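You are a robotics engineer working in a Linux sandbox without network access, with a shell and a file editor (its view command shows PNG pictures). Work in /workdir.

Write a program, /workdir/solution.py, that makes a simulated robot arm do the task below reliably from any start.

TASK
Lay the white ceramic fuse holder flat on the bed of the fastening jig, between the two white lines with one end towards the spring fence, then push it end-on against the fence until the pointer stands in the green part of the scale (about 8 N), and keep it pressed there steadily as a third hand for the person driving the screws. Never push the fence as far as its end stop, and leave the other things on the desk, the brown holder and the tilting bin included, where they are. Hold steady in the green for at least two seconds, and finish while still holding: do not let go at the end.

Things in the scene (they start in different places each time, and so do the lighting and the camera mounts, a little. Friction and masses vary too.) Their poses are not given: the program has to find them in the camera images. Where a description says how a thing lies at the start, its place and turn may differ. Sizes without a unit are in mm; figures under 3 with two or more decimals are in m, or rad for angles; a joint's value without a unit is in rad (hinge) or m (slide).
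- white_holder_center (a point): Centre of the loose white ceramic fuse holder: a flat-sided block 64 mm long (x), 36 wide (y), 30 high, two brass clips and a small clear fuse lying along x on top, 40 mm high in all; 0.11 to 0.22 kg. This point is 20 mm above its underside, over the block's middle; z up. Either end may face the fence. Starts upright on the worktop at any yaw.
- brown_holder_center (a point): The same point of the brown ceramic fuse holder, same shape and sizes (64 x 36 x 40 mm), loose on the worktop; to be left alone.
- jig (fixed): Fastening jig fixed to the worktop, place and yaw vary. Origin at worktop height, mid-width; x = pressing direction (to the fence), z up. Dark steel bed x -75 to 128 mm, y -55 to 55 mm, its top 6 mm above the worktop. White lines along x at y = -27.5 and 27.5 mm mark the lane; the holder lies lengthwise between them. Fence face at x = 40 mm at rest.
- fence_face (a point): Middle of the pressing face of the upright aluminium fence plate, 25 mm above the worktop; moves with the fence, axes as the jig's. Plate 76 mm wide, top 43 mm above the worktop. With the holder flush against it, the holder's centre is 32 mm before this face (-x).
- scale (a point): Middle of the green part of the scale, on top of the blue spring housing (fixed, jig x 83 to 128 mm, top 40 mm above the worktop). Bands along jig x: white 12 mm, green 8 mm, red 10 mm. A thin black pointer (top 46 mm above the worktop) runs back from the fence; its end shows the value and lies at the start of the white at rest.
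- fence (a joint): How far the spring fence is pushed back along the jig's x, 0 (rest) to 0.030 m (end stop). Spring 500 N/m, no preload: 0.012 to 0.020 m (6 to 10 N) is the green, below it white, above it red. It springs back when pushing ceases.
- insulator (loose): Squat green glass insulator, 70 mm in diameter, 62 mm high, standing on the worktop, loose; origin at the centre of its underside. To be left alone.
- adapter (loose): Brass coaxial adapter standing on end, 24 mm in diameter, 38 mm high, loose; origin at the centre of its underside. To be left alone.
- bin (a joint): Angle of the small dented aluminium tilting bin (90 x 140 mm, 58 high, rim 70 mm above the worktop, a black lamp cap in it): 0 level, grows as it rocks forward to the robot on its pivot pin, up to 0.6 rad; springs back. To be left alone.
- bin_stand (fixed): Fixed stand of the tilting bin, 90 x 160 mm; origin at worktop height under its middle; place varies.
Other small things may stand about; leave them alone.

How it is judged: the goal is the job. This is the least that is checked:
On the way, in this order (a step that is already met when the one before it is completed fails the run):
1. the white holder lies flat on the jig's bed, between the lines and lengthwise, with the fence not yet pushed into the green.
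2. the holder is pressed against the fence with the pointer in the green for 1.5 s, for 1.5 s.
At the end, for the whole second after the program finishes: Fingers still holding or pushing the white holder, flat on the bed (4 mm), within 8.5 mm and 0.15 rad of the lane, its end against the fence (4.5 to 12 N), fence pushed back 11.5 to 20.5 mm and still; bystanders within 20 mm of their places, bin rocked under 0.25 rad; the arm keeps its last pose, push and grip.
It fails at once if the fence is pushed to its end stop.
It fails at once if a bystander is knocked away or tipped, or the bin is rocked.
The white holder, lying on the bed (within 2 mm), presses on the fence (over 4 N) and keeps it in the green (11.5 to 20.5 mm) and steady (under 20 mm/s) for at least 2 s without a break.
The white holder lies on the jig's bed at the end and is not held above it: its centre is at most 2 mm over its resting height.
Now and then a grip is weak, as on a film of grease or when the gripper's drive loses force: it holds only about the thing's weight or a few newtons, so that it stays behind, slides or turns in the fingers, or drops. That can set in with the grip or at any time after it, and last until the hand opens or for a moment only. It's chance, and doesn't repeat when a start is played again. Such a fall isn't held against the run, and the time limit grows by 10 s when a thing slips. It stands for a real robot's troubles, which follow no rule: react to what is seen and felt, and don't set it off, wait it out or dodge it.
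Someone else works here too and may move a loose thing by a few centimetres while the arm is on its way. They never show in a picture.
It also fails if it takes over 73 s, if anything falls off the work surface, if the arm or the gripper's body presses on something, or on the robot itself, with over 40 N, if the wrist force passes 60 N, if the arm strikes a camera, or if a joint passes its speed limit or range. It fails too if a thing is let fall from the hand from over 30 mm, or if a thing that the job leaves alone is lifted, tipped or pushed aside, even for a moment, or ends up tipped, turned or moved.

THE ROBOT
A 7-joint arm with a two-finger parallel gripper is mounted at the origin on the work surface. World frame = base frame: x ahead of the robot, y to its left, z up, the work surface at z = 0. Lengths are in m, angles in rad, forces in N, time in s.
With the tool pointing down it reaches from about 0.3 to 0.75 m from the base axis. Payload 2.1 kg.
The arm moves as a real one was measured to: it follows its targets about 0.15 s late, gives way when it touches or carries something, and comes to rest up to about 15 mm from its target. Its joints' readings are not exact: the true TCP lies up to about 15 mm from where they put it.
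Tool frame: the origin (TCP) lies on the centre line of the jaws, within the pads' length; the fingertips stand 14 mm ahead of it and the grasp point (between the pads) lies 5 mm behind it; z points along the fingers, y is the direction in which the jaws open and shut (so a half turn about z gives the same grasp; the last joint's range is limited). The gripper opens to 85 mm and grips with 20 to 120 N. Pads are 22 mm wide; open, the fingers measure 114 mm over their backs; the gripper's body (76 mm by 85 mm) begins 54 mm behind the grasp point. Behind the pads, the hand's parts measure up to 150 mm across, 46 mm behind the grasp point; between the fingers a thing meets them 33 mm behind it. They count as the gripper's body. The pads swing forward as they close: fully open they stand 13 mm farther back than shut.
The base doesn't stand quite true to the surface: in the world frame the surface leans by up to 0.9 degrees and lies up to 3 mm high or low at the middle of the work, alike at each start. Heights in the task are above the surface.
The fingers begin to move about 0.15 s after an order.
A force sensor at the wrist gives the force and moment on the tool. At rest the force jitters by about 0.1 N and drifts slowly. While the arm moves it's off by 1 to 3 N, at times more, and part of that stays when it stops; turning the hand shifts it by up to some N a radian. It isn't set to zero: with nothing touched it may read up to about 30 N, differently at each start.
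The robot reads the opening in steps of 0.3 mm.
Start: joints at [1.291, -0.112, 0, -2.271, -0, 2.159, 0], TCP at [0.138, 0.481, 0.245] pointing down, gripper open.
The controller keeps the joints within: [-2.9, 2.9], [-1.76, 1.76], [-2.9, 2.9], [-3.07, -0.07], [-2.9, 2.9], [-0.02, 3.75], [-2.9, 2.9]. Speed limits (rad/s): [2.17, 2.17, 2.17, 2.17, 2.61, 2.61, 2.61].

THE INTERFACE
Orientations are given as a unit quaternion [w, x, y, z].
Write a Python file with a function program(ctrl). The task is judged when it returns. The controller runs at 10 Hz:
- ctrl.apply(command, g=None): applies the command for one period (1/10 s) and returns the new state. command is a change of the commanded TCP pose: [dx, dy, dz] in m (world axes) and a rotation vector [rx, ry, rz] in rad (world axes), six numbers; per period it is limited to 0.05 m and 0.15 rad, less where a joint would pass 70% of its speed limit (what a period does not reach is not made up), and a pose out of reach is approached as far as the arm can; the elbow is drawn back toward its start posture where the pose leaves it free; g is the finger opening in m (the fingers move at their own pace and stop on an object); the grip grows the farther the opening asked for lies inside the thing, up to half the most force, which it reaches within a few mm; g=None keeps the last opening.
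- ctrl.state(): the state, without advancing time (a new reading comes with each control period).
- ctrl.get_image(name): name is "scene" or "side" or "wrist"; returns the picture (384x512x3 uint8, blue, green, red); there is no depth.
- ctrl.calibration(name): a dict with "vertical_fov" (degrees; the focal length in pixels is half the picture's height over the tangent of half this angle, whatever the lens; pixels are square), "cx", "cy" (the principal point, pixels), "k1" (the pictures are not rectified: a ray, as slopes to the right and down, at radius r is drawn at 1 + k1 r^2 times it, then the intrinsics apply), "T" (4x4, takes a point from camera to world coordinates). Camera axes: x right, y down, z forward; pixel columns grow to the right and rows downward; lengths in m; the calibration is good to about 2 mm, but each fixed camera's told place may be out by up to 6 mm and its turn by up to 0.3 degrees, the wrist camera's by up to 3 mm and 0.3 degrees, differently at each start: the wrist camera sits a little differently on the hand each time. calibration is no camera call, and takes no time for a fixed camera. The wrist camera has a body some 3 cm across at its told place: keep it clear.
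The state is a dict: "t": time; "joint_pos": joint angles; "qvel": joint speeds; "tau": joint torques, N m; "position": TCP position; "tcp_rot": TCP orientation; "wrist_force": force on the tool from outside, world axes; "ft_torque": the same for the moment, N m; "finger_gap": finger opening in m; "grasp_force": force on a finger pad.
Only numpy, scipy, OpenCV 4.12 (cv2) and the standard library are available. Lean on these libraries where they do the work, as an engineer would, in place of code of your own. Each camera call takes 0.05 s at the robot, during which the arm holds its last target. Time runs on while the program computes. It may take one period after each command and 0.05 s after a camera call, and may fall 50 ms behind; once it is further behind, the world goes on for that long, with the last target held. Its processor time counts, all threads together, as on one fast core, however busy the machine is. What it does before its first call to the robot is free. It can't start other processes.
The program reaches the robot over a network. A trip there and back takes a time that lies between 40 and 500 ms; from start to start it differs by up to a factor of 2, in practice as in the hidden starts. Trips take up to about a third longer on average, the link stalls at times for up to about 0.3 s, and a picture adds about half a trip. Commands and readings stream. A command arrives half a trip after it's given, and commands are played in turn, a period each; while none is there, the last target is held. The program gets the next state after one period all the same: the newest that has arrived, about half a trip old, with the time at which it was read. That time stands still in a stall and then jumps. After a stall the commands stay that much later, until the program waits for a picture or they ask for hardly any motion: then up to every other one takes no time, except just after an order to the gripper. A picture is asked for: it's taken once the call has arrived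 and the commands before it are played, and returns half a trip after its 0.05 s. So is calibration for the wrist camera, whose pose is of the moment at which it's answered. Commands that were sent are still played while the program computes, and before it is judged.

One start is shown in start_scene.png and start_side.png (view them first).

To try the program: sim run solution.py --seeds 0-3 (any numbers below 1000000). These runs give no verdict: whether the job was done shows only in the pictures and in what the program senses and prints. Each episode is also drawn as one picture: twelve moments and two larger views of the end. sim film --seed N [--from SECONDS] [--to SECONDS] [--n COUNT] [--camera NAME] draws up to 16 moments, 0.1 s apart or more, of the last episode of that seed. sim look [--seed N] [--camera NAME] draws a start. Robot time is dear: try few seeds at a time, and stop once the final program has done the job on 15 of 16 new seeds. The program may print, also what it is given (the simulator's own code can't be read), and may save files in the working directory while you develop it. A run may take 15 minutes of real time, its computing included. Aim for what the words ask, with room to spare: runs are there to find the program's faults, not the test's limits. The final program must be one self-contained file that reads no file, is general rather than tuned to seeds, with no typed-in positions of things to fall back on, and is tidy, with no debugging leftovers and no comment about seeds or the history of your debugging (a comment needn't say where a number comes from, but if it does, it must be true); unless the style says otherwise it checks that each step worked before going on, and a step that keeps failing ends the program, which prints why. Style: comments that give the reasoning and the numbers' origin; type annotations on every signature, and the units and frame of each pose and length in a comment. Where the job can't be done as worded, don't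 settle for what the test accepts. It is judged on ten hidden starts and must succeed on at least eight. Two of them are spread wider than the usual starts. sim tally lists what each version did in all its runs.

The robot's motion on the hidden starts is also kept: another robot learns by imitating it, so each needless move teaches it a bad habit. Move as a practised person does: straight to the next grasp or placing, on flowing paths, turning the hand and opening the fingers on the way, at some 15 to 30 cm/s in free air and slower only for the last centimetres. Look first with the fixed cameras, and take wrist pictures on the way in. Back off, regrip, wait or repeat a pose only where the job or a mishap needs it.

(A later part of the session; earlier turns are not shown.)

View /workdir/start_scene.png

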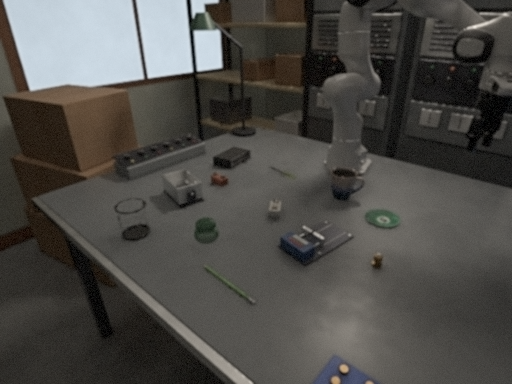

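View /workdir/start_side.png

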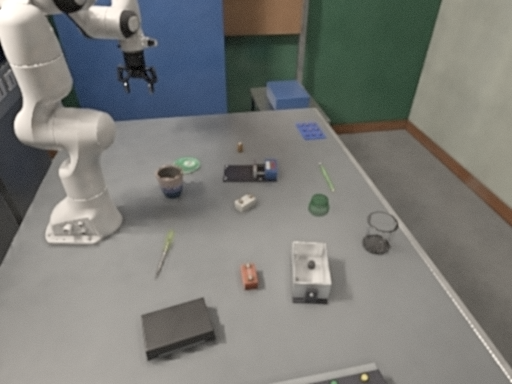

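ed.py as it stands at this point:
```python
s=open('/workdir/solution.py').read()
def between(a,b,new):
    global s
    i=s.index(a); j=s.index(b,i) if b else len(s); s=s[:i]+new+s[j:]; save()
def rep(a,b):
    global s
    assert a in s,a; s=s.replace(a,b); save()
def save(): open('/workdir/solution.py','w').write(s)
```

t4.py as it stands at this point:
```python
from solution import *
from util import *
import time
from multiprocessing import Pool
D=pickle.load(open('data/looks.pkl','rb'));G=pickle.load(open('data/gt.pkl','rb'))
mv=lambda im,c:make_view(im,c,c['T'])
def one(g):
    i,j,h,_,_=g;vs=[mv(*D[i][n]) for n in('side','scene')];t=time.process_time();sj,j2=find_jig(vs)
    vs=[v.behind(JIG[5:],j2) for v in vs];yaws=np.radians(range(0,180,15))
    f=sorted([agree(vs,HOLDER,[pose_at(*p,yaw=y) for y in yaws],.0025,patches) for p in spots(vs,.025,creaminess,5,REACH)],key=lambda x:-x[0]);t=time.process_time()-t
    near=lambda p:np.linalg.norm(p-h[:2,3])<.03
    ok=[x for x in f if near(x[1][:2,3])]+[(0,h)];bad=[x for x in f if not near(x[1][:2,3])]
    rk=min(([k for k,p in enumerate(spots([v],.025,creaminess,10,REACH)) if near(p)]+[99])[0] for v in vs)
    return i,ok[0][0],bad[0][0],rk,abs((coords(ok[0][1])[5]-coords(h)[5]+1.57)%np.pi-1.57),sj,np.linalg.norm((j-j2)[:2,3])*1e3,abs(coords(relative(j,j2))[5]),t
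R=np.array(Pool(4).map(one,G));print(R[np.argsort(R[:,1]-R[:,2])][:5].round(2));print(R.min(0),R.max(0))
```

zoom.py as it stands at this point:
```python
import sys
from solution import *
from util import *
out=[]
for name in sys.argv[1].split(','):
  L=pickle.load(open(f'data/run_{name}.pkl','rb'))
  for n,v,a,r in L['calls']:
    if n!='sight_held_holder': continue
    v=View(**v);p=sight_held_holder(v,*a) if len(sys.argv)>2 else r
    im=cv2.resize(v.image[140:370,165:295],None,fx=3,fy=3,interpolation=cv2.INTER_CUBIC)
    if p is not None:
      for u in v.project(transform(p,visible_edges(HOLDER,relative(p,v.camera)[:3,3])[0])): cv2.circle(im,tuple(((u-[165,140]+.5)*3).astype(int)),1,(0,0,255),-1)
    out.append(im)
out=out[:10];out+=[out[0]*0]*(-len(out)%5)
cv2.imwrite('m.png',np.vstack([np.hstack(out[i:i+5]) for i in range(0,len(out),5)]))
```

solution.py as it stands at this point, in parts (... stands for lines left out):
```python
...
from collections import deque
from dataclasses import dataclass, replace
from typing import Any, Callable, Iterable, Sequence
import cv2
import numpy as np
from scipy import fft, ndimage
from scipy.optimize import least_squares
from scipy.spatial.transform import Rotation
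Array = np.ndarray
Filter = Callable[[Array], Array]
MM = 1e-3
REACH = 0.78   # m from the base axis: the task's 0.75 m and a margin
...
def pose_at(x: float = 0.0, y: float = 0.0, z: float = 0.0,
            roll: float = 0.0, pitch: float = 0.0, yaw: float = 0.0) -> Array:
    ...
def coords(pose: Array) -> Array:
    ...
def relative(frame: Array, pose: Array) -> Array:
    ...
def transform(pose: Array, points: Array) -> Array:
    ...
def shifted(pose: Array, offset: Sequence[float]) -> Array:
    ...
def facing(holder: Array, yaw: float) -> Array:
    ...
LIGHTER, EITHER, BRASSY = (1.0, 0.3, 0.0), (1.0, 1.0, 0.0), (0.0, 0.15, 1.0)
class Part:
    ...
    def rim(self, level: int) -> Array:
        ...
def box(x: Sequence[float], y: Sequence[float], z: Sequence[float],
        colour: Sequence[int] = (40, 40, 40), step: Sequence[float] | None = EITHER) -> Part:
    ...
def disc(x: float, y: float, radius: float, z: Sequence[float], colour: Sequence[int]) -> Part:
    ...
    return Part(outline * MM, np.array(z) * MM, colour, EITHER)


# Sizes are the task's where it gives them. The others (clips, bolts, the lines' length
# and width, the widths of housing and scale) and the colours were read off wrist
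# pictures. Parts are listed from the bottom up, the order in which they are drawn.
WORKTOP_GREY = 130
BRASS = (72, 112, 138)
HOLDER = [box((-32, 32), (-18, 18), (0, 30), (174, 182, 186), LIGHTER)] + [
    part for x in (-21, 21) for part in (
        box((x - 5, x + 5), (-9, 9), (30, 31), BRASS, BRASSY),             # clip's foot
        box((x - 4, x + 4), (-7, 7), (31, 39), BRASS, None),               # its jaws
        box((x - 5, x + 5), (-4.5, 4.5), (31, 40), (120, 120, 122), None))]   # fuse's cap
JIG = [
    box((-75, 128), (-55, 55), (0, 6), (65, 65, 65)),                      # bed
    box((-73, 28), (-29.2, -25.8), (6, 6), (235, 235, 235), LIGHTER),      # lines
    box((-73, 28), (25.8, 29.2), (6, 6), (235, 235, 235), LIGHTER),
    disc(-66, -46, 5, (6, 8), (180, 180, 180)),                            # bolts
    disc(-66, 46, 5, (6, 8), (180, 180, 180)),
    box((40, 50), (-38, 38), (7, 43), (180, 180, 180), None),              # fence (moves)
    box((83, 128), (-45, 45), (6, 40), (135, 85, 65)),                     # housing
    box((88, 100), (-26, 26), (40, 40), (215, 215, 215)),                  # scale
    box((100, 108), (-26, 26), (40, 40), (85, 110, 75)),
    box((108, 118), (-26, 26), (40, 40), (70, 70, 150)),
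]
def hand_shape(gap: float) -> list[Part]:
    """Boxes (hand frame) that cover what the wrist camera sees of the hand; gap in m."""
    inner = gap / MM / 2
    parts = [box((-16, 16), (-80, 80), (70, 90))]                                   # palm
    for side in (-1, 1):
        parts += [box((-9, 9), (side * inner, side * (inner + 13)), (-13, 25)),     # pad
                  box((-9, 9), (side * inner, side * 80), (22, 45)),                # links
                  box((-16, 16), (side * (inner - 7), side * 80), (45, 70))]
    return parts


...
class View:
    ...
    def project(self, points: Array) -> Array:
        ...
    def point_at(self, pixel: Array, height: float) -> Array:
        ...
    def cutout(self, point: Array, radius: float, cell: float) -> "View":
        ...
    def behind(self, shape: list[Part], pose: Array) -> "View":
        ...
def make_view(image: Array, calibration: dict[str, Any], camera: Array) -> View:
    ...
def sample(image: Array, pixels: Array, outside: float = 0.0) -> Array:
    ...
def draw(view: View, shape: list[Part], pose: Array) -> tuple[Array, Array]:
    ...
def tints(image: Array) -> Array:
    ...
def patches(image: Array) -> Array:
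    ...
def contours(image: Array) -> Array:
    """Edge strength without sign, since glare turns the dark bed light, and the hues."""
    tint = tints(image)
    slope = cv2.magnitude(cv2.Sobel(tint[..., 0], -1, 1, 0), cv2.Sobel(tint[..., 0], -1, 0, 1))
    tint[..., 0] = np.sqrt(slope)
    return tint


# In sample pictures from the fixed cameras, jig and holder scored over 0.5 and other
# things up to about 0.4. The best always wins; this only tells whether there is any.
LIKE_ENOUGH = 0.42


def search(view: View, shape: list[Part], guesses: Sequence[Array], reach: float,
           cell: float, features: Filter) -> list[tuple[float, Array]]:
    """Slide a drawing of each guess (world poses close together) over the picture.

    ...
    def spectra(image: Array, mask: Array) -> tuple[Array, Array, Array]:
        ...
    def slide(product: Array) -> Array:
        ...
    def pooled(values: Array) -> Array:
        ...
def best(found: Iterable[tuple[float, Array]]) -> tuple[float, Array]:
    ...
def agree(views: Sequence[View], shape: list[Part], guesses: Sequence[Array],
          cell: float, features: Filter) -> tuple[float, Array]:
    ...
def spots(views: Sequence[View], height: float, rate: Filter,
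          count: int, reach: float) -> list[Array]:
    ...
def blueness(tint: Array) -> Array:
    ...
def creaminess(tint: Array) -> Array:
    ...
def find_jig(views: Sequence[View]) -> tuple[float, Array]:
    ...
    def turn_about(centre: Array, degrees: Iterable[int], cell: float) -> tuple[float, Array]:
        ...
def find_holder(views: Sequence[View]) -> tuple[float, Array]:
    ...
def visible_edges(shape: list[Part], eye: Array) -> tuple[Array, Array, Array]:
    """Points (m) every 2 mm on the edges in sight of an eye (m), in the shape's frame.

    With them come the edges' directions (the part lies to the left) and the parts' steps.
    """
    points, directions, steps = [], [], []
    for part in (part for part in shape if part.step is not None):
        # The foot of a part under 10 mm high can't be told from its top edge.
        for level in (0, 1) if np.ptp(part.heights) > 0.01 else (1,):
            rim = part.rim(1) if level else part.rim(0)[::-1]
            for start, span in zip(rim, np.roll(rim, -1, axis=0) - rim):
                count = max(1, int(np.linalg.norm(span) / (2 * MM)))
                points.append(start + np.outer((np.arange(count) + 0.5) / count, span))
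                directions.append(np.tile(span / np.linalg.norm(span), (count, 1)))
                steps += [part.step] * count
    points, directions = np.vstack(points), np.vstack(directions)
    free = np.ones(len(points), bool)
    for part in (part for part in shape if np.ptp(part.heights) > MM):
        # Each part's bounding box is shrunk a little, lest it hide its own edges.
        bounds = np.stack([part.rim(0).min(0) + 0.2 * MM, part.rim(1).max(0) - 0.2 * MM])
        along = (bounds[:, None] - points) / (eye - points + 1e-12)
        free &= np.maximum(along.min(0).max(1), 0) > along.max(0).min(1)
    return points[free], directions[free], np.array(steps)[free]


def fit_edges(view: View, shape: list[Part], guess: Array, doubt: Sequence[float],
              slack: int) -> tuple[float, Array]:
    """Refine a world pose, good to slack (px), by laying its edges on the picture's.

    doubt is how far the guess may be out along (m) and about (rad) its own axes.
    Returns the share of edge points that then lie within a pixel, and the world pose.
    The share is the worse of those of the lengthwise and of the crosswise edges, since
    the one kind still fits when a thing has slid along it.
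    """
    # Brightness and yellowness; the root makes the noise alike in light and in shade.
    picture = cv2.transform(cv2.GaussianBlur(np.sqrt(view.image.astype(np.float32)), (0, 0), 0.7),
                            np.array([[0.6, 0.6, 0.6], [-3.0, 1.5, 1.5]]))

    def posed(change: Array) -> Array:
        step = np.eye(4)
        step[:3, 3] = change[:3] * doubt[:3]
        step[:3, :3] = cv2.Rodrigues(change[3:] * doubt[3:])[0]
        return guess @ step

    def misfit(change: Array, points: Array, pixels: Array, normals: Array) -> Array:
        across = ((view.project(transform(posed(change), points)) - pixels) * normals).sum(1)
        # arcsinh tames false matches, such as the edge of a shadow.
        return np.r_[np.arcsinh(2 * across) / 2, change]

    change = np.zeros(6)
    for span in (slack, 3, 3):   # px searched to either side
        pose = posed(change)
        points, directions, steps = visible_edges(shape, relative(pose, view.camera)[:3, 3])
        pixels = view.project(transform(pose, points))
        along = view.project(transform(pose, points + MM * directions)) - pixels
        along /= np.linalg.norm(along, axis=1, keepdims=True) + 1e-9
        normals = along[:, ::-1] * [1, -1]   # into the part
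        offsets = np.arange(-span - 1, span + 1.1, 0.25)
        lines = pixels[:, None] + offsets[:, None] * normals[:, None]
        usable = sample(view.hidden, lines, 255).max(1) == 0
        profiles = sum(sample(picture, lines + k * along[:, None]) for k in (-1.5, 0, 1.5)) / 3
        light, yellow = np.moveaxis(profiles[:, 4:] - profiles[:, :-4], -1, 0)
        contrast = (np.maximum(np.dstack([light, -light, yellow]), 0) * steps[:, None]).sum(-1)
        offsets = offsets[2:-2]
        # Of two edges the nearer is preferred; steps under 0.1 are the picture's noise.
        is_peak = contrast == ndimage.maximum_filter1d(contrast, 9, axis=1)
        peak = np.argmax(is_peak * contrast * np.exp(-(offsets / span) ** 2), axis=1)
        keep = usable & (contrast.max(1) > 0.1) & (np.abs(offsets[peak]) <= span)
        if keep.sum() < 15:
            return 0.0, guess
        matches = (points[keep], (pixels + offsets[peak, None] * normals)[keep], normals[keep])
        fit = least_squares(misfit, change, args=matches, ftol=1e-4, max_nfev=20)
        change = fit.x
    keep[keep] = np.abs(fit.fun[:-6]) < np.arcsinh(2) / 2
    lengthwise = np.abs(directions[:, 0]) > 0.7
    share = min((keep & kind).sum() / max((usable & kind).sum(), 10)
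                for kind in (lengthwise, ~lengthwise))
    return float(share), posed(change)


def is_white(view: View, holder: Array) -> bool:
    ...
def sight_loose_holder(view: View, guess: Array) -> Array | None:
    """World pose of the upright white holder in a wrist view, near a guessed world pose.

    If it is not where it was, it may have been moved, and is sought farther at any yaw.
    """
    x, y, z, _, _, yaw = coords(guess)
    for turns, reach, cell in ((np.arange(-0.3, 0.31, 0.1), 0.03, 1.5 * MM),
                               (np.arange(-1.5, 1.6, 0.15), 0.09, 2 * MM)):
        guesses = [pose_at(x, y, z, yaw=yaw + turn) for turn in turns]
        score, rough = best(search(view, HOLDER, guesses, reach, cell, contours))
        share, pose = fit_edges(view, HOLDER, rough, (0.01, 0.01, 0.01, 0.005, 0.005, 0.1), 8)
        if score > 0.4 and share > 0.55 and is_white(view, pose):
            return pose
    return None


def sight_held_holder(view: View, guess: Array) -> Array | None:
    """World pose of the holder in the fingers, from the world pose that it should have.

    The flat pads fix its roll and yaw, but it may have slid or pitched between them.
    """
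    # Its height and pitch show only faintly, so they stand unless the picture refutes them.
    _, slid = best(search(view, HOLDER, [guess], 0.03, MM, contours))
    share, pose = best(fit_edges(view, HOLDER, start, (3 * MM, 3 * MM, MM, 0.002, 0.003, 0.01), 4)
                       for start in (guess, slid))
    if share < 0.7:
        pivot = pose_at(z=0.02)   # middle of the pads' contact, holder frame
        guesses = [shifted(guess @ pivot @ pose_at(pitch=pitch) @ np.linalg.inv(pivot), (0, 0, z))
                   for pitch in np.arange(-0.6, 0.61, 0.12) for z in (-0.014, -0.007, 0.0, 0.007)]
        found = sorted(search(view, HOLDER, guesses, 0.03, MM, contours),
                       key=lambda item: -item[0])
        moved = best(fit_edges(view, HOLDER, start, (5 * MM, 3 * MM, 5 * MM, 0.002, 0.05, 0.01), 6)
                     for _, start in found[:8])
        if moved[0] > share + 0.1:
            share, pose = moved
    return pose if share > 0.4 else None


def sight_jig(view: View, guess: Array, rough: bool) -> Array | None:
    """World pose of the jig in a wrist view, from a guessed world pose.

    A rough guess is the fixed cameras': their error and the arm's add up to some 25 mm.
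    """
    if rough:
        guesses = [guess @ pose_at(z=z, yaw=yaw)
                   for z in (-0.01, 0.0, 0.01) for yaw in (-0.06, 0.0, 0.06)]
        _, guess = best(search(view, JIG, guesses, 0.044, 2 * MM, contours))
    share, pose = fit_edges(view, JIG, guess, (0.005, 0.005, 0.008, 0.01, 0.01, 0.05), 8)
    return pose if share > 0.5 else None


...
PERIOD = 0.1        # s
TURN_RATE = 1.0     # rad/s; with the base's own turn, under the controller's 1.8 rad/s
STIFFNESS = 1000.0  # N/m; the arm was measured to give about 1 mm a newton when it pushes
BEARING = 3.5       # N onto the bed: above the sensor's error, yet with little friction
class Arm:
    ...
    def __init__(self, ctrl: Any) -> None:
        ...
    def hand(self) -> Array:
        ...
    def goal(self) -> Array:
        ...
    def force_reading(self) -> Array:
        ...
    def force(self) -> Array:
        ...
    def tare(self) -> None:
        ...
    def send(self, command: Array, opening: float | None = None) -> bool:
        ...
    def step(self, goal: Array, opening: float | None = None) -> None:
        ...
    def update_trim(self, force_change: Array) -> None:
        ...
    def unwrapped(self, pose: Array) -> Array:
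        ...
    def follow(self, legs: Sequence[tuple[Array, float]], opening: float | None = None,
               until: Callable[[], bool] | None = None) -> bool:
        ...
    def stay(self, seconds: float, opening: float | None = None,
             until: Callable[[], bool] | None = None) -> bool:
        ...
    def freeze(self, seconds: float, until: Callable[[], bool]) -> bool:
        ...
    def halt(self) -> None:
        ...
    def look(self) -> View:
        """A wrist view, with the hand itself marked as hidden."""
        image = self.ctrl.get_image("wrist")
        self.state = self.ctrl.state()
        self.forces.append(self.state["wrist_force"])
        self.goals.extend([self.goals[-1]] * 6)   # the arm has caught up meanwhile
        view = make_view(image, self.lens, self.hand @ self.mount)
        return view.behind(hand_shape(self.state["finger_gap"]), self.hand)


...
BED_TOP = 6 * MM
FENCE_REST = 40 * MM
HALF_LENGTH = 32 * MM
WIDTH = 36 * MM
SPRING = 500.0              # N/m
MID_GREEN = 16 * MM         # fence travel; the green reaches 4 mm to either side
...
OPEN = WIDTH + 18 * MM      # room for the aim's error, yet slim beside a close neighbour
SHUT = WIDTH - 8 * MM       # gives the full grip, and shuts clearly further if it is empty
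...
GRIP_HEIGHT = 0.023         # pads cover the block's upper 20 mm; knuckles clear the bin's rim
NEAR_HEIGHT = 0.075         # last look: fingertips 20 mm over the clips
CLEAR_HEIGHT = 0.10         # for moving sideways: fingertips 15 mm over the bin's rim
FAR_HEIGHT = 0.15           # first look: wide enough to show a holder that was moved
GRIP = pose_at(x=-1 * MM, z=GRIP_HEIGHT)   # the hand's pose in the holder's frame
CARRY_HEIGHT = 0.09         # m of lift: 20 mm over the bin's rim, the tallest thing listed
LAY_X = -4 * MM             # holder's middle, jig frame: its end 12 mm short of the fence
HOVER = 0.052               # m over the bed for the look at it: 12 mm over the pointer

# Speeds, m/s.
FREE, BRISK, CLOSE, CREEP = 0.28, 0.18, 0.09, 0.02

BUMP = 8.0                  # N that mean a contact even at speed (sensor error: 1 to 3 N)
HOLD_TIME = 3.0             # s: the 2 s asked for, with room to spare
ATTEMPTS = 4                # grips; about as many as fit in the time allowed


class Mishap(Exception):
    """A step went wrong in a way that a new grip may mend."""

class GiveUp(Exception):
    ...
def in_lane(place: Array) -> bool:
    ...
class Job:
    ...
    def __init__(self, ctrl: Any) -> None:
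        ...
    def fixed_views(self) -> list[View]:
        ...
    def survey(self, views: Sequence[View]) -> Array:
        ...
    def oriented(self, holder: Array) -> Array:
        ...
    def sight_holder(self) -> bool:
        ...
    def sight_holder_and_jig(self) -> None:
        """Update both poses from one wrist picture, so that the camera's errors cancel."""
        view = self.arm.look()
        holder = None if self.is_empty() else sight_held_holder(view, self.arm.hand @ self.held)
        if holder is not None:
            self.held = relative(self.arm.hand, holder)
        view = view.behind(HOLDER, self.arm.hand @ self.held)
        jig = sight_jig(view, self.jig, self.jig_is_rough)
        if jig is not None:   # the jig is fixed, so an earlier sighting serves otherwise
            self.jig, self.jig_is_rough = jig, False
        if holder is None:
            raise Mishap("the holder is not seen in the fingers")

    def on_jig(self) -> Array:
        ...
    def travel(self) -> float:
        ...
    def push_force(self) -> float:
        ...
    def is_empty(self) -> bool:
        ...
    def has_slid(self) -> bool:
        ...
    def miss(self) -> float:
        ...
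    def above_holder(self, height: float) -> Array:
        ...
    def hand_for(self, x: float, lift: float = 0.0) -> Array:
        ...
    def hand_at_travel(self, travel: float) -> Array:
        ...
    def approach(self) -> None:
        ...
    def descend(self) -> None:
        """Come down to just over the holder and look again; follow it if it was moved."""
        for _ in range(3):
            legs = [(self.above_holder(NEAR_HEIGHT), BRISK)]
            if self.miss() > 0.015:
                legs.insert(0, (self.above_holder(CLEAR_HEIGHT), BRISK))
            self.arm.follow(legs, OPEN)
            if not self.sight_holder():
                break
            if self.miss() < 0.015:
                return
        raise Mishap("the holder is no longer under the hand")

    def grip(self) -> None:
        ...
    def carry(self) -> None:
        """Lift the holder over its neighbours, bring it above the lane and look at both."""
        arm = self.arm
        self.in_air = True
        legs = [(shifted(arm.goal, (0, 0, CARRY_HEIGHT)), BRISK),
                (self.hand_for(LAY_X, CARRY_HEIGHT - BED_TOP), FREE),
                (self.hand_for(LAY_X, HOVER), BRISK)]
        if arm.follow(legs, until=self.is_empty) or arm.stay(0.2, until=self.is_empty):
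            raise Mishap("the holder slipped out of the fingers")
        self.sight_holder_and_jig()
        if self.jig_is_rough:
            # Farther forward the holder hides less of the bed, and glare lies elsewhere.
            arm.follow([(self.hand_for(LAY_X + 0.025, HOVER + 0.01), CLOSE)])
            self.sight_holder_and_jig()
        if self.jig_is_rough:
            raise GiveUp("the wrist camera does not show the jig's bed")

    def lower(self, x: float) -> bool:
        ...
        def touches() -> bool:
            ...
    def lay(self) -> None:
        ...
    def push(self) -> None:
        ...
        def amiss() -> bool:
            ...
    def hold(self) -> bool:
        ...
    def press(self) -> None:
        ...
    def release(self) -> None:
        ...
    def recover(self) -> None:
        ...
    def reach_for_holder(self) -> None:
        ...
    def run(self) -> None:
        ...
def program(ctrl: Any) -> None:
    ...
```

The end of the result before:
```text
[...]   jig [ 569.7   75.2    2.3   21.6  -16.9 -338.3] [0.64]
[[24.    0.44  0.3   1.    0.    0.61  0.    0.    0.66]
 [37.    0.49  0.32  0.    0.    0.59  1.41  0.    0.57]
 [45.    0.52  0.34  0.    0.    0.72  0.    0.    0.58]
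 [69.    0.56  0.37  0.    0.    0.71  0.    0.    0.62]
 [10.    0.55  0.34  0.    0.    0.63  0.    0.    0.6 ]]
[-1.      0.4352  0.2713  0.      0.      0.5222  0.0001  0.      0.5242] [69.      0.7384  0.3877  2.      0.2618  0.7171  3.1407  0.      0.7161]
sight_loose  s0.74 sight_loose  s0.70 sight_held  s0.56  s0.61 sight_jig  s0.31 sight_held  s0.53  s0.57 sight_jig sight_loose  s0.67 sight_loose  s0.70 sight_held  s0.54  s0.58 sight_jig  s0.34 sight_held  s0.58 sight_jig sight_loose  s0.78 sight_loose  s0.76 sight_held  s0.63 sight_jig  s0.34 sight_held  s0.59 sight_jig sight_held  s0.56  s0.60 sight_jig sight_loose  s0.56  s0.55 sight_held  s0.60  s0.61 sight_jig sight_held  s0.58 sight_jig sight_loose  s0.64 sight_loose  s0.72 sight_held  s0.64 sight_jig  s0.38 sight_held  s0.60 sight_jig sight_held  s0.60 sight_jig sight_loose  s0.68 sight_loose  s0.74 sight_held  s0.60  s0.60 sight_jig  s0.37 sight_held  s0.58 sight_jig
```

```bash
cd /workdir; export OPENBLAS_NUM_THREADS=1; python3 - <<'E'
from ed import *
rep("BRASS = (72, 112, 138)","BRASS = (88, 114, 130)")
between("    points, directions, steps = [], [], []","    points, directions = np.vstack",'''    points, directions, steps = [], [], []
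    for part in (part for part in shape if part.step is not None):
        low, top = part.rim(0), part.rim(1)
        edges = list(zip(top, np.roll(top, -1, axis=0)))
        if np.ptp(part.heights) > 0.01:   # a lower part's foot can't be told from its top
            sides = np.cross(eye - low, np.roll(low, -1, axis=0) - low)[:, 2] > 0   # in sight
            edges += [(low[i], low[i - 1]) for i in range(len(low)) if sides[i - 1]]
            edges += [(low[i], top[i]) if sides[i] else (top[i], low[i])
                      for i in range(len(low)) if sides[i] != sides[i - 1]]
            edges[len(top):] = [(end, start) for start, end in edges[len(top):]]
        for start, end in edges:
            length = np.linalg.norm(end - start)
            count = max(1, int(length / (2 * MM)))
            points.append(start + np.outer((np.arange(count) + 0.5) / count, end - start))
            directions += [(end - start) / length] * count
            steps += [part.step] * count
''')
rep('''            edges += [(low[i], low[i - 1]) for i in range(len(low)) if sides[i - 1]]
            edges += [(low[i], top[i]) if sides[i] else (top[i], low[i])
                      for i in range(len(low)) if sides[i] != sides[i - 1]]
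            edges[len(top):] = [(end, start) for start, end in edges[len(top):]]
''','''            edges += [(low[i - 1], low[i]) for i in range(len(low)) if sides[i - 1]]
            edges += [(top[i], low[i]) if sides[i] else (low[i], top[i])
                      for i in range(len(low)) if sides[i] != sides[i - 1]]
''')
rep("    inner = gap / MM / 2\n","    inner = gap / MM / 2 + 4   # leaves the edges of a gripped holder in sight\n")
rep("(inner + 13)","(inner + 10)"); rep("(inner - 7)","(inner - 11)")
rep("    lengthwise = np.abs(directions[:, 0]) > 0.7\n","")
rep("for kind in (lengthwise, ~lengthwise))","for kind in np.abs(directions.T[:2]) > 0.7)")
rep("(3 * MM, 3 * MM, MM, 0.002, 0.003, 0.01), 4)","(3 * MM, 3 * MM, 2 * MM, 0.002, 0.003, 0.01), 6)")
E
python3 t6.py p | grep -v jig; python3 t4.py;  python3 zoom.py 333786,350266,354235,369587,353878 r
```

View /workdir/m.png

```text
data/run_333786.pkl
  loose [ 552.5 -327.8   -2.9    2.    -1.2   40.8] [0.64] moved [ 10.7 -20.3  -6. ] dt 0.20
  loose [ 549.4 -321.    -2.6    1.     3.5   49.4] [0.72] moved [ 1.5 -0.3 -8. ] dt 0.18
  held [  1.   -0.8 -21.    0.3   3.5  -9.1] [0.61 0.62 0.59 0.68 0.22 0.59 0.39 0.52 0.41 0.55]
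        [[0, 0, -2], None, [0, 0, 57], [0, 0, 51], [0, 1, -16], [0, 0, 45], [0, 0, 45]]
  held [  0.6  -0.2 -18.7   1.  -28.7  -8.2] [0.48 0.48 0.5  0.47 0.61 0.5  0.43 0.77 0.5  0.43]
        [[0, 0, 0], None, [0, 0, 0], [0, 0, 0], [0, 0, 0], [0, 0, 0], [0, 0, 0]]
data/run_350266.pkl
  loose [ 434.1 -203.2   -5.    -4.8   -2.7  370.2] [0.77] moved [  3.8 -23.   -5.7] dt 0.28
  loose [ 433.6 -198.9   -8.9    1.8   -2.   393.2] [0.66] moved [  6.6  -6.3 -28.2] dt 0.30
  held [   4.7   -0.1   -7.9    2.6 -276.8  -10.2] [0.34 0.28 0.77 0.8  0.21 0.76 0.79 0.76 0.72 0.2 ]
        [[-9, -7, 259], None, [0, 1, 0], [-9, -6, 257], [0, 0, 0], [-9, -7, 258], [-9, -6, 259]]
  held [   4.7   -0.4   -8.     5.  -275.7  -19.1] [0.77 0.77]
        [[0, 0, 1], None, [0, 1, 0], [0, 9, -1], [0, 0, 1], [0, 0, 3], [-9, -6, 261]]
data/run_353878.pkl
  loose [ 621.  -317.4   -1.7   -9.1   -1.7 1036.2] [0.62] moved [ 13.5 -17.1  -6. ] dt 0.19
  loose [ 616.2 -311.1   -2.     0.4   -7.4 1054.3] [0.61] moved [ 2.6 -1.3 -8.5] dt 0.18
  held [  2.1  -2.6 -21.7  -0.   -3.4  -0.2] [0.77 0.77]
        [[0, 0, -2], [0, 1, -13], [0, 1, -3], [0, 1, -3], [0, 1, -13], [0, 1, -14], [8, 10, -300]]
  held [  2.2  -2.6 -21.9  -0.2  -6.    0.2] [0.61 0.61 0.62 0.62 0.64 0.52 0.54 0.38 0.69 0.67]
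        [[0, 1, -13], [-1, 7, -148], [0, 1, -13], [0, 1, -13], [0, 1, -15], [0, 1, -13], [0, 1, -13]]
  held [  2.5  -2.6 -21.4  -0.4 -19.7   0.4] [0.59 0.59 0.77 0.73 0.84 0.33 0.82 0.82 0.71 0.79]
        [[0, 0, 0], [0, 2, -64], [0, 1, 0], [0, 0, -1], [0, 0, 0], [0, 0, 1], [8, 9, -300]]
  loose None [0.23 0.48] moved [2.2 0.4 4.3] dt 0.19
  held [  2.4  -2.6 -26.1   0.  -26.1  -2.5] [0.34 0.51 0.84 0.75 0.6  0.44 0.57 0.46 0.63 0.67]
        [[0, 0, 0], [0, -1, 2], [0, 0, 0], [0, 0, -1], [0, -1, 0], [0, 0, -2], [0, 0, 0]]
  held [  2.4  -2.7 -26.   -0.1 -28.1  -1.9] [0.8 0.8]
        [[0, 0, -1], [0, 0, -9], [0, 1, -2], [0, 0, -7], [0, 0, -9], [0, 0, -8], [0, 0, -7]]
data/run_354235.pkl
  loose [ 475.4 -366.9   -3.7   -0.1   -5.3 -730.1] [0.8] moved [  5.4 -23.   -5.7] dt 0.23
  loose [ 476.1 -361.    -2.8   -0.6   -6.1 -719.1] [0.53 0.55] moved [  4.8  -2.6 -12.6] dt 0.25
  held [ -3.8   0.2 -22.   -0.2  -0.8   2.7] [0.8 0.8]
        [[0, 0, -3], None, [0, 1, -3], [0, 1, -12], [0, 0, -13], [0, 0, -13], [0, 1, -11]]
  held [ -3.9   0.3 -21.5  -0.5  -4.7   5.2] [0.68 0.76]
        [[0, 0, -3], None, [0, 0, -3], [0, 0, -12], [0, 0, -13], [6, 8, -242], [8, 9, -300]]
  held [ -3.7   0.3 -21.9  -0.6  -7.6   2.9] [0.8 0.8]
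        [[0, 0, -2], None, [0, 1, -3], [0, 0, -11], [6, 7, -239], [7, 7, -238], [0, 0, -12]]
data/run_369587.pkl
  loose [ 456.9 -288.    -9.2   -7.9   -4.   345.2] [0.7] moved [  8.4 -40.1 -10.6] dt 0.42
  loose [ 455.7 -285.6   -8.    -0.6   -9.   363.1] [0.66] moved [  5.4  -4.6 -22.5] dt 0.30
  held [ -3.3  -0.8 -19.9  -0.1  11.2  -1.5] [0.7  0.78]
        [[0, 0, -2], [43, -9, 275], [0, 1, -2], [0, 1, -2], [0, 0, -2], [0, 1, -12], [0, 0, -11]]
  held [ -3.4  -0.7 -19.7  -0.3   8.3  -2. ] [0.73 0.75]
        [[0, 0, -2], [0, 4, -147], [0, 0, -2], [0, 0, -9], [0, 0, -2], [0, 0, -7], [0, 0, -6]]
[[45.    0.5   0.35  0.    0.    0.72  0.    0.    0.66]
 [24.    0.46  0.31  1.    0.    0.61  0.    0.    0.66]
 [69.    0.56  0.37  0.    0.    0.71  0.    0.    0.62]
 [ 3.    0.52  0.33  0.    0.    0.54  0.    0.    0.68]
 [37.    0.52  0.32  0.    0.    0.59  1.41  0.    0.65]]
[-1.      0.4583  0.2457  0.      0.      0.5222  0.0001  0.      0.562 ] [69.      0.7348  0.3969  2.      0.2618  0.7171  3.1407  0.      0.7191]
```

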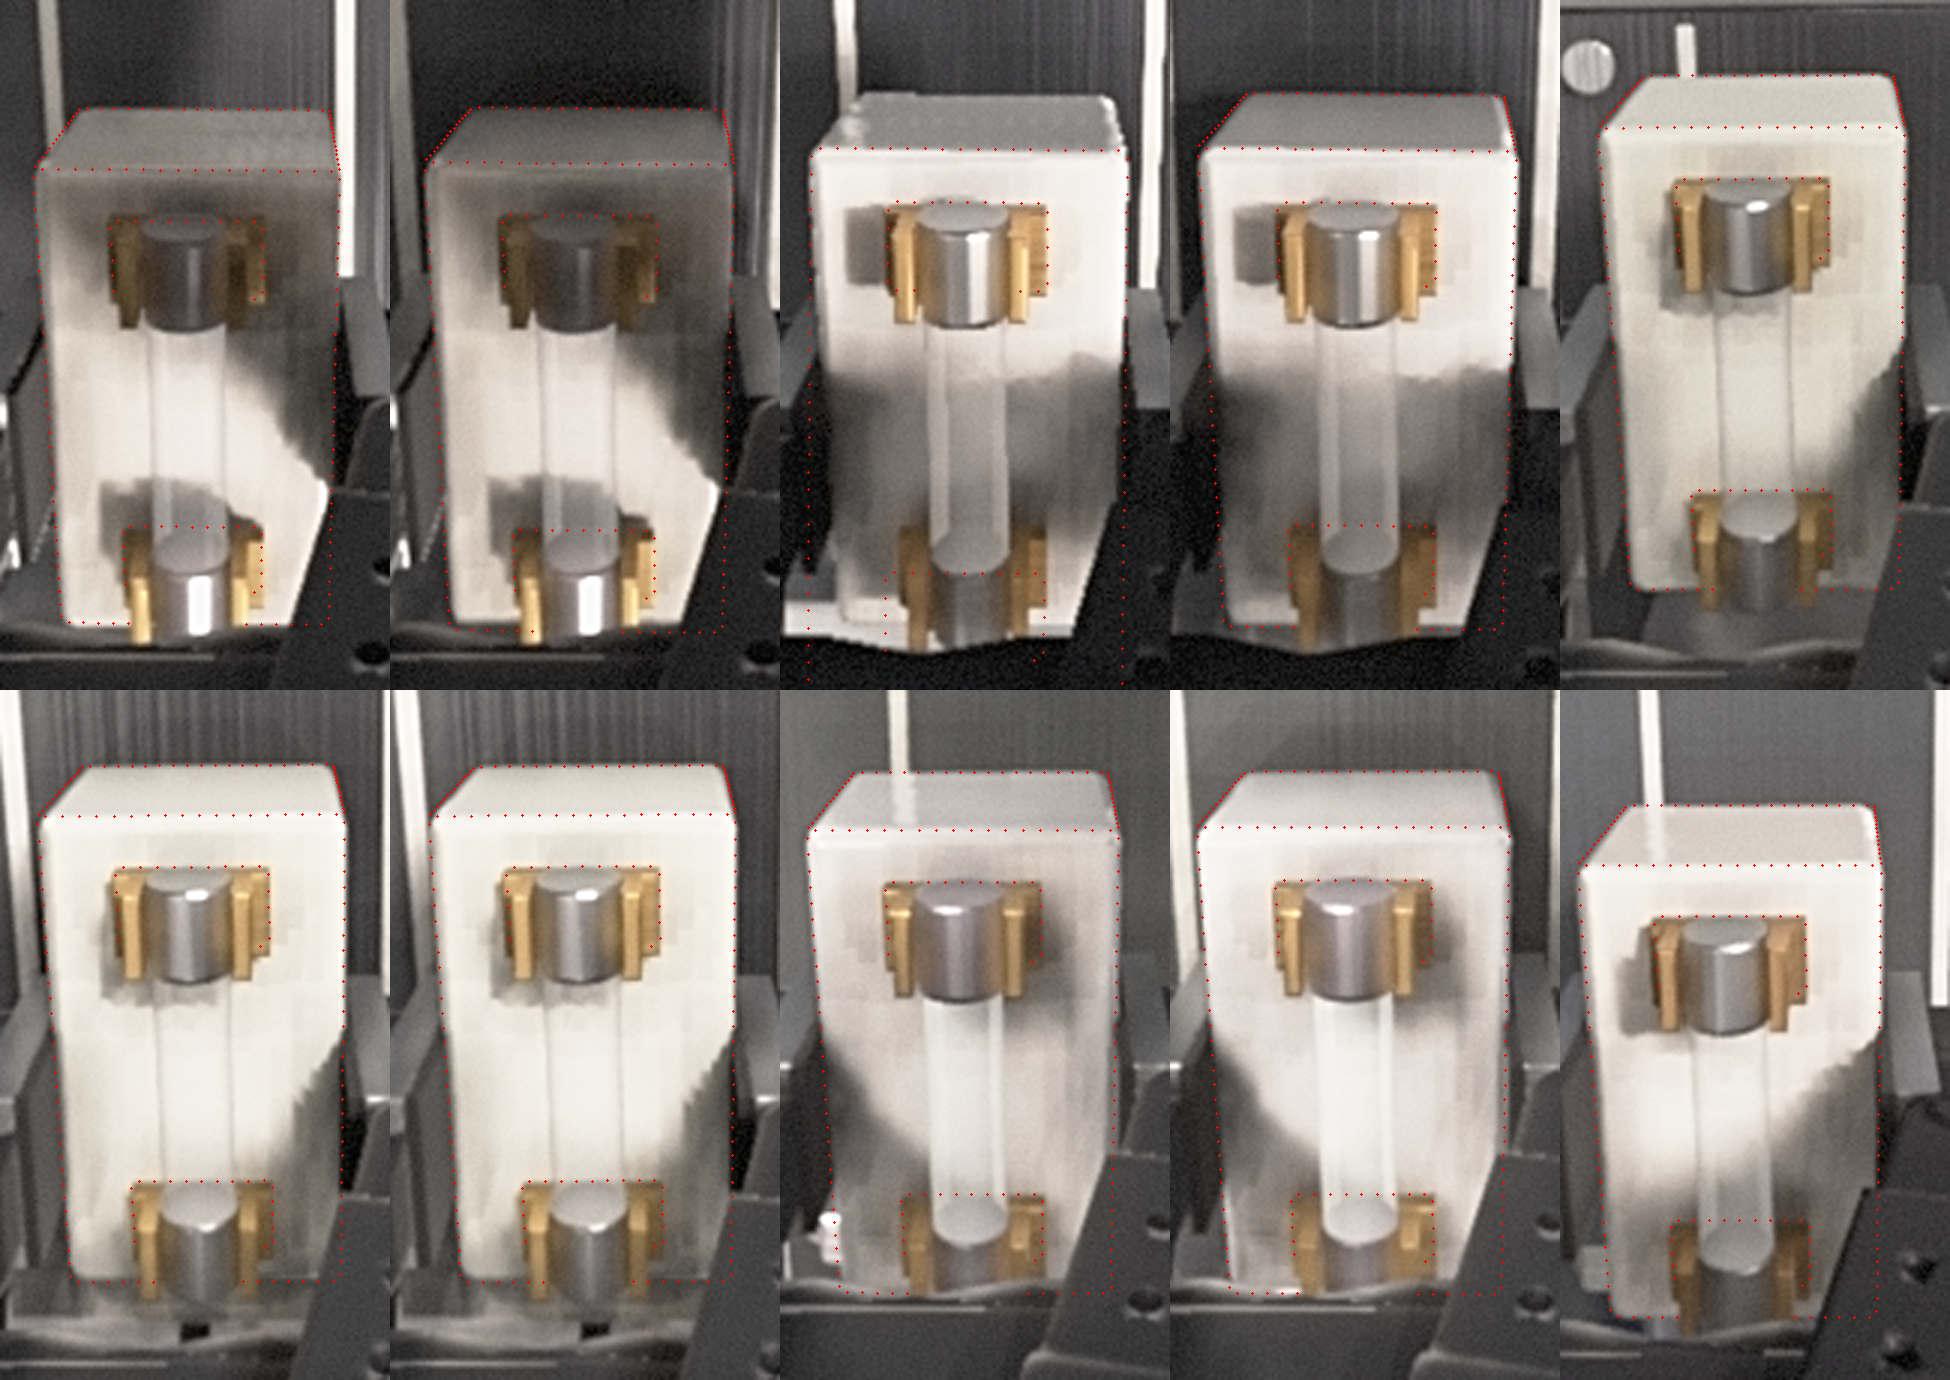

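```bash
cd /workdir; export OPENBLAS_NUM_THREADS=1; python3 - <<'E'
from ed import *
between("        low, top = part.rim(0), part.rim(1)\n        edges","    points, directions = np.vstack",'''        # The foot of a part under 10 mm high can't be told from its top edge.
        for rim in [part.rim(1)] + [part.rim(0)] * bool(np.ptp(part.heights) > 0.01):
            for start, span in zip(rim, np.roll(rim, -1, axis=0) - rim):
                count = max(1, int(np.linalg.norm(span) / (2 * MM)))
                points.append(start + np.outer((np.arange(count) + 0.5) / count, span))
                directions += [span / np.linalg.norm(span)] * count
                steps += [part.step] * count
''')
rep("        for rim in [part.rim(1)] + [part.rim(0)] * bool(np.ptp(part.heights) > 0.01):","        for rim in map(part.rim, (0, 1) if np.ptp(part.heights) > 0.01 else (1,)):")
rep("              slack: int) ->","              slack: int, expected: int) ->")
rep("    the one kind still fits when a thing has slid along it.\n","    the one kind still fits when a thing has slid along it. It is taken of no fewer than\n    the expected number of points, lest a pose that hides most of them should do well.\n")
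rep("sum(), 10)","sum(), expected)")
rep("0.1), 8)","0.1), 8, 35)"); rep("0.05), 8)","0.05), 8, 10)")
rep("box((-16, 16), (-80, 80), (70, 90))","box((-14, 14), (-80, 80), (70, 90))")
between("    # Its height and pitch show","def sight_jig",'''    _, slid = best(search(view, HOLDER, [guess], 0.03, MM, contours))
    # Its height and pitch show only faintly, so they stand unless the picture refutes them.
    seated = (3 * MM, 3 * MM, 2 * MM, 0.002, 0.003, 0.01)
    share, pose = best(fit_edges(view, HOLDER, start, seated, 6, 45) for start in (guess, slid))
    if share < 0.6:
        pivot = pose_at(z=0.03)   # the top, which is what the search has lined up
        guesses = [shifted(slid @ pivot @ pose_at(pitch=pitch) @ np.linalg.inv(pivot), (0, 0, z))
                   for pitch in np.arange(-0.6, 0.61, 0.1) for z in (-0.014, -0.007, 0.0, 0.007)]
        found = sorted(search(view, HOLDER, guesses, 0.015, MM, contours),
                       key=lambda item: -item[0])
        loose = (5 * MM, 3 * MM, 5 * MM, 0.002, 0.05, 0.01)
        moved = best(fit_edges(view, HOLDER, start, loose, 6, 45) for _, start in found[:12])
        if moved[0] > share + 0.15:
            share, pose = moved
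    return pose if share > 0.4 else None


''')
rep("score > 0.4 and share > 0.55","score > 0.45 and share > 0.45")
rep('''        image = self.ctrl.get_image("wrist")
''','''        before = self.unwrapped(self.hand)
        image = self.ctrl.get_image("wrist")
''')
rep('''        view = make_view(image, self.lens, self.hand @ self.mount)
        return view.behind(hand_shape(self.state["finger_gap"]), self.hand)''','''        # The picture falls about midway between the two readings, by when an arm that is
        # braking to a stop has come three quarters of the way.
        hand = pose_at(*(0.25 * before + 0.75 * self.unwrapped(self.hand)))
        view = make_view(image, self.lens, hand @ self.mount)
        return view.behind(hand_shape(self.state["finger_gap"]), hand)''')
rep('''        holder = None if self.is_empty() else sight_held_holder(view, self.arm.hand @ self.held)
        if holder is not None:
            self.held = relative(self.arm.hand, holder)
        view = view.behind(HOLDER, self.arm.hand @ self.held)
        jig = sight_jig(view, self.jig''','''        hand = view.camera @ np.linalg.inv(self.arm.mount)
        holder = None if self.is_empty() else sight_held_holder(view, hand @ self.held)
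        if holder is not None:
            self.held = relative(hand, holder)
        jig = sight_jig(view.behind(HOLDER, hand @ self.held), self.jig''')
rep('''            self.arm.follow(legs, OPEN)
            if not''','''            self.arm.follow(legs, OPEN)
            self.arm.stay(SETTLE)
            if not''')
rep("arm.stay(0.2, until","arm.stay(SETTLE, until")
rep("HOLD_TIME = 3.0 ","SETTLE = 0.2                # s for the lagging arm to arrive before an exact picture\nHOLD_TIME = 3.0 ")
rep("scored over 0.5 and other\n# things up to about 0.4.","scored over 0.45 and other\n# things up to 0.4."); rep("LIKE_ENOUGH = 0.42","LIKE_ENOUGH = 0.38")
E
python3 t6.py p
```

```text
data/run_333786.pkl
  loose [ 552.2 -327.9   -1.9   -0.1   -1.7   43.3] [0.72] moved [ 10.7 -20.3  -6. ] dt 0.20
  loose [ 549.1 -321.    -2.1    0.5    2.9   49. ] [0.64] moved [ 1.5 -0.3 -8. ] dt 0.18
  held [  0.9  -0.8 -20.8  -0.1   3.3  -7.8] [0.59 0.62]
        [[0, 0, -2], None, [0, 1, -17], None, [1, -2, -2], [0, -1, 55], [0, 1, -17]]
  jig [421.7 201.8   6.6  14.4  -6.7  56.4] [0.59]
  held [  0.3  -0.5 -19.3  -0.2  -0.1  -9.5] [0.46 0.46 0.24 0.16 0.22 0.29 0.4  0.51 0.13 0.4  0.49 0.47 0.38 0.2 ]
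        [[0, 1, -4], None, [0, 2, -2], [-10, 12, 1], [1, -3, -3], [-4, -1, 100], [0, 1, -30]]
  jig [420.2 201.6   7.   24.7 -23.2  59.9] [0.75]
data/run_350266.pkl
  loose [ 433.8 -203.1   -4.2   -5.5   -2.5  375.5] [0.75] moved [  3.8 -23.   -5.7] dt 0.28
  loose [ 433.3 -199.    -8.2    0.7   -3.3  393.1] [0.67] moved [  6.6  -6.3 -28.2] dt 0.30
  held [ -2.1  -0.2 -15.5   1.3 -20.9 -12. ] [0.16 0.38 0.62 0.62 0.31 0.29 0.62 0.47 0.36 0.2  0.62 0.49 0.31 0.56]
        [[0, 0, 1], [0, 0, 3], [0, 0, 0], [-1, -2, 131], [0, 0, 1], [-3, -2, 100], [0, 0, 2]]
  jig [ 516.5  218.4    5.2    5.     5.9 -331.9] [0.79]
  held [ -2.3  -0.3 -15.5   1.3 -19.2 -13. ] [0.62 0.62]
        [[0, 0, 1], [0, -1, 6], [0, 0, 1], None, [0, -1, 1], [-1, -2, 99], [0, 0, 5]]
  jig [ 515.9  215.8    5.4   -3.5   -7.1 -335.8] [0.53]
data/run_353878.pkl
  loose [ 620.7 -317.5   -1.1   -7.9   -0.6 1041.8] [0.59] moved [ 13.5 -17.1  -6. ] dt 0.19
  loose [ 615.9 -311.6   -1.     0.1   -5.7 1054.4] [0.67] moved [ 2.6 -1.3 -8.5] dt 0.18
  held [  1.7  -2.6 -20.5  -0.1  -3.2  -1.7] [0.53 0.53 0.6  0.56 0.56 0.56 0.42 0.42 0.58 0.6  0.38 0.49 0.38 0.31]
        [[0, 0, -2], [0, 0, -10], [0, 1, -2], [0, 0, -8], [0, 0, -2], [0, 0, -8], [0, 0, -9]]
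  jig [539.   86.4   5.1 -18.5  -4.  354.6] [0.82]
  held [  1.5  -2.6 -19.9  -0.3  -5.9   0. ] [0.51 0.51 0.53 0.56 0.33 0.38 0.53 0.54 0.33 0.38 0.31 0.26 0.24 0.29]
        [[0, 0, -2], None, [0, 2, -2], None, [0, -1, -2], [0, 3, -16], [0, 1, -12]]
  jig [538.   87.4   4.9 -18.3 -17.2 356. ] [0.79]
  held [  1.7  -2.5 -20.2  -0.5  -7.8  -1. ] [0.51 0.51 0.53 0.56 0.38 0.38 0.2  0.56 0.53 0.33 0.33 0.33 0.33 0.24]
        [[0, 0, -2], None, [0, 1, -2], None, [0, -1, -1], [-5, 3, 99], [4, 1, -105]]
  jig [538.   87.4   4.9 -14.1 -19.9 355. ] [0.86]
  loose [544.9  87.8  12.    8.8  -3.9 358.1] [0.41 0.59] moved [2.2 0.4 4.3] dt 0.19
  held [  0.9  -2.6 -25.1  -0.1   8.   -4.1] [0.16 0.58 0.62 0.62 0.62 0.44 0.36 0.24 0.36 0.24 0.58 0.42 0.44 0.58]
        [[0, 0, -4], None, [0, 1, -2], [1, 0, -34], [1, -1, -5], [1, 0, -33], [1, -1, -31]]
  jig [538.3  86.8   5.3 -21.4 -19.7 355.4] [0.77]
  held [  0.2  -2.6 -23.4  -0.2   6.2   0.9] [0.56 0.56 0.62 0.6  0.33 0.44 0.62 0.36 0.46 0.47 0.24 0.56 0.2  0.29]
        [[0, 0, -2], None, [2, -2, -39], [-2, 2, 37], [1, -1, -2], [2, -2, -42], [2, -2, -40]]
  jig [537.7  87.5   5.1 -19.7 -20.7 356.3] [0.84]
data/run_354235.pkl
  loose [ 475.1 -366.6   -2.6   -0.    -4.8 -730.4] [0.91] moved [  5.4 -23.   -5.7] dt 0.23
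  loose [ 475.4 -360.3   -1.4    0.3   -8.1 -718.7] [0.62] moved [  4.8  -2.6 -12.6] dt 0.25
  held [ -4.1   0.3 -21.3  -0.1  -0.5   1.2] [0.49 0.49 0.22 0.49 0.22 0.38 0.4  0.49 0.29 0.2  0.2  0.38 0.2  0.49]
        [[0, 0, -3], None, [0, 0, -3], [-1, 4, -4], [0, 0, -3], [0, -2, 99], None]
  jig [ 564.6   70.7    6.6   -2.1   -5.7 -397.3] [0.6]
  held [ -4.2   0.3 -20.8  -0.3  -4.    2.9] [0.51 0.49 0.4  0.2  0.49 0.38 0.22 0.22 0.22 0.47 0.38 0.2  0.2  0.13]
        [[0, 0, -3], None, [0, 0, -3], [0, 0, -10], [0, 0, -3], None, None]
  jig [ 562.5   71.2    5.3   10.6  -18.  -392.8] [0.62]
  held [ -4.    0.4 -21.1  -0.4  -7.1   1.5] [0.42 0.42 0.18 0.38 0.42 0.38 0.2  0.38 0.18 0.42 0.18 0.09 0.4  0.4 ]
        [[0, 0, -2], None, [0, 0, -2], None, [0, 0, -2], None, None]
  jig [ 562.5   71.3    5.3   12.6  -17.7 -392.9] [0.64]
data/run_369587.pkl
  loose [ 456.6 -288.    -8.3   -8.    -4.4  348.4] [0.75] moved [  8.4 -40.1 -10.6] dt 0.42
  loose [ 455.3 -285.7   -7.3   -0.4   -9.6  362.9] [0.82] moved [  5.4  -4.6 -22.5] dt 0.30
  held [ -3.6  -0.7 -19.   -0.1  11.4  -3.1] [0.64 0.6 ]
        [[0, 0, -1], [0, 0, -1], [0, 0, -1], [0, 1, -1], [0, 0, -2], [-4, -1, 100], [0, 0, -5]]
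  jig [ 570.5   76.2    3.    11.6  -11.1 -340.2] [0.79]
  held [ -3.7  -0.7 -18.9  -0.1   9.1  -5. ] [0.62 0.64]
        [[0, 0, -2], None, [0, 0, -2], [0, 0, -7], [0, 0, -2], [0, 0, -7], [0, 0, -7]]
  jig [ 569.7   75.2    2.3   21.6  -16.9 -338.3] [0.64]
```

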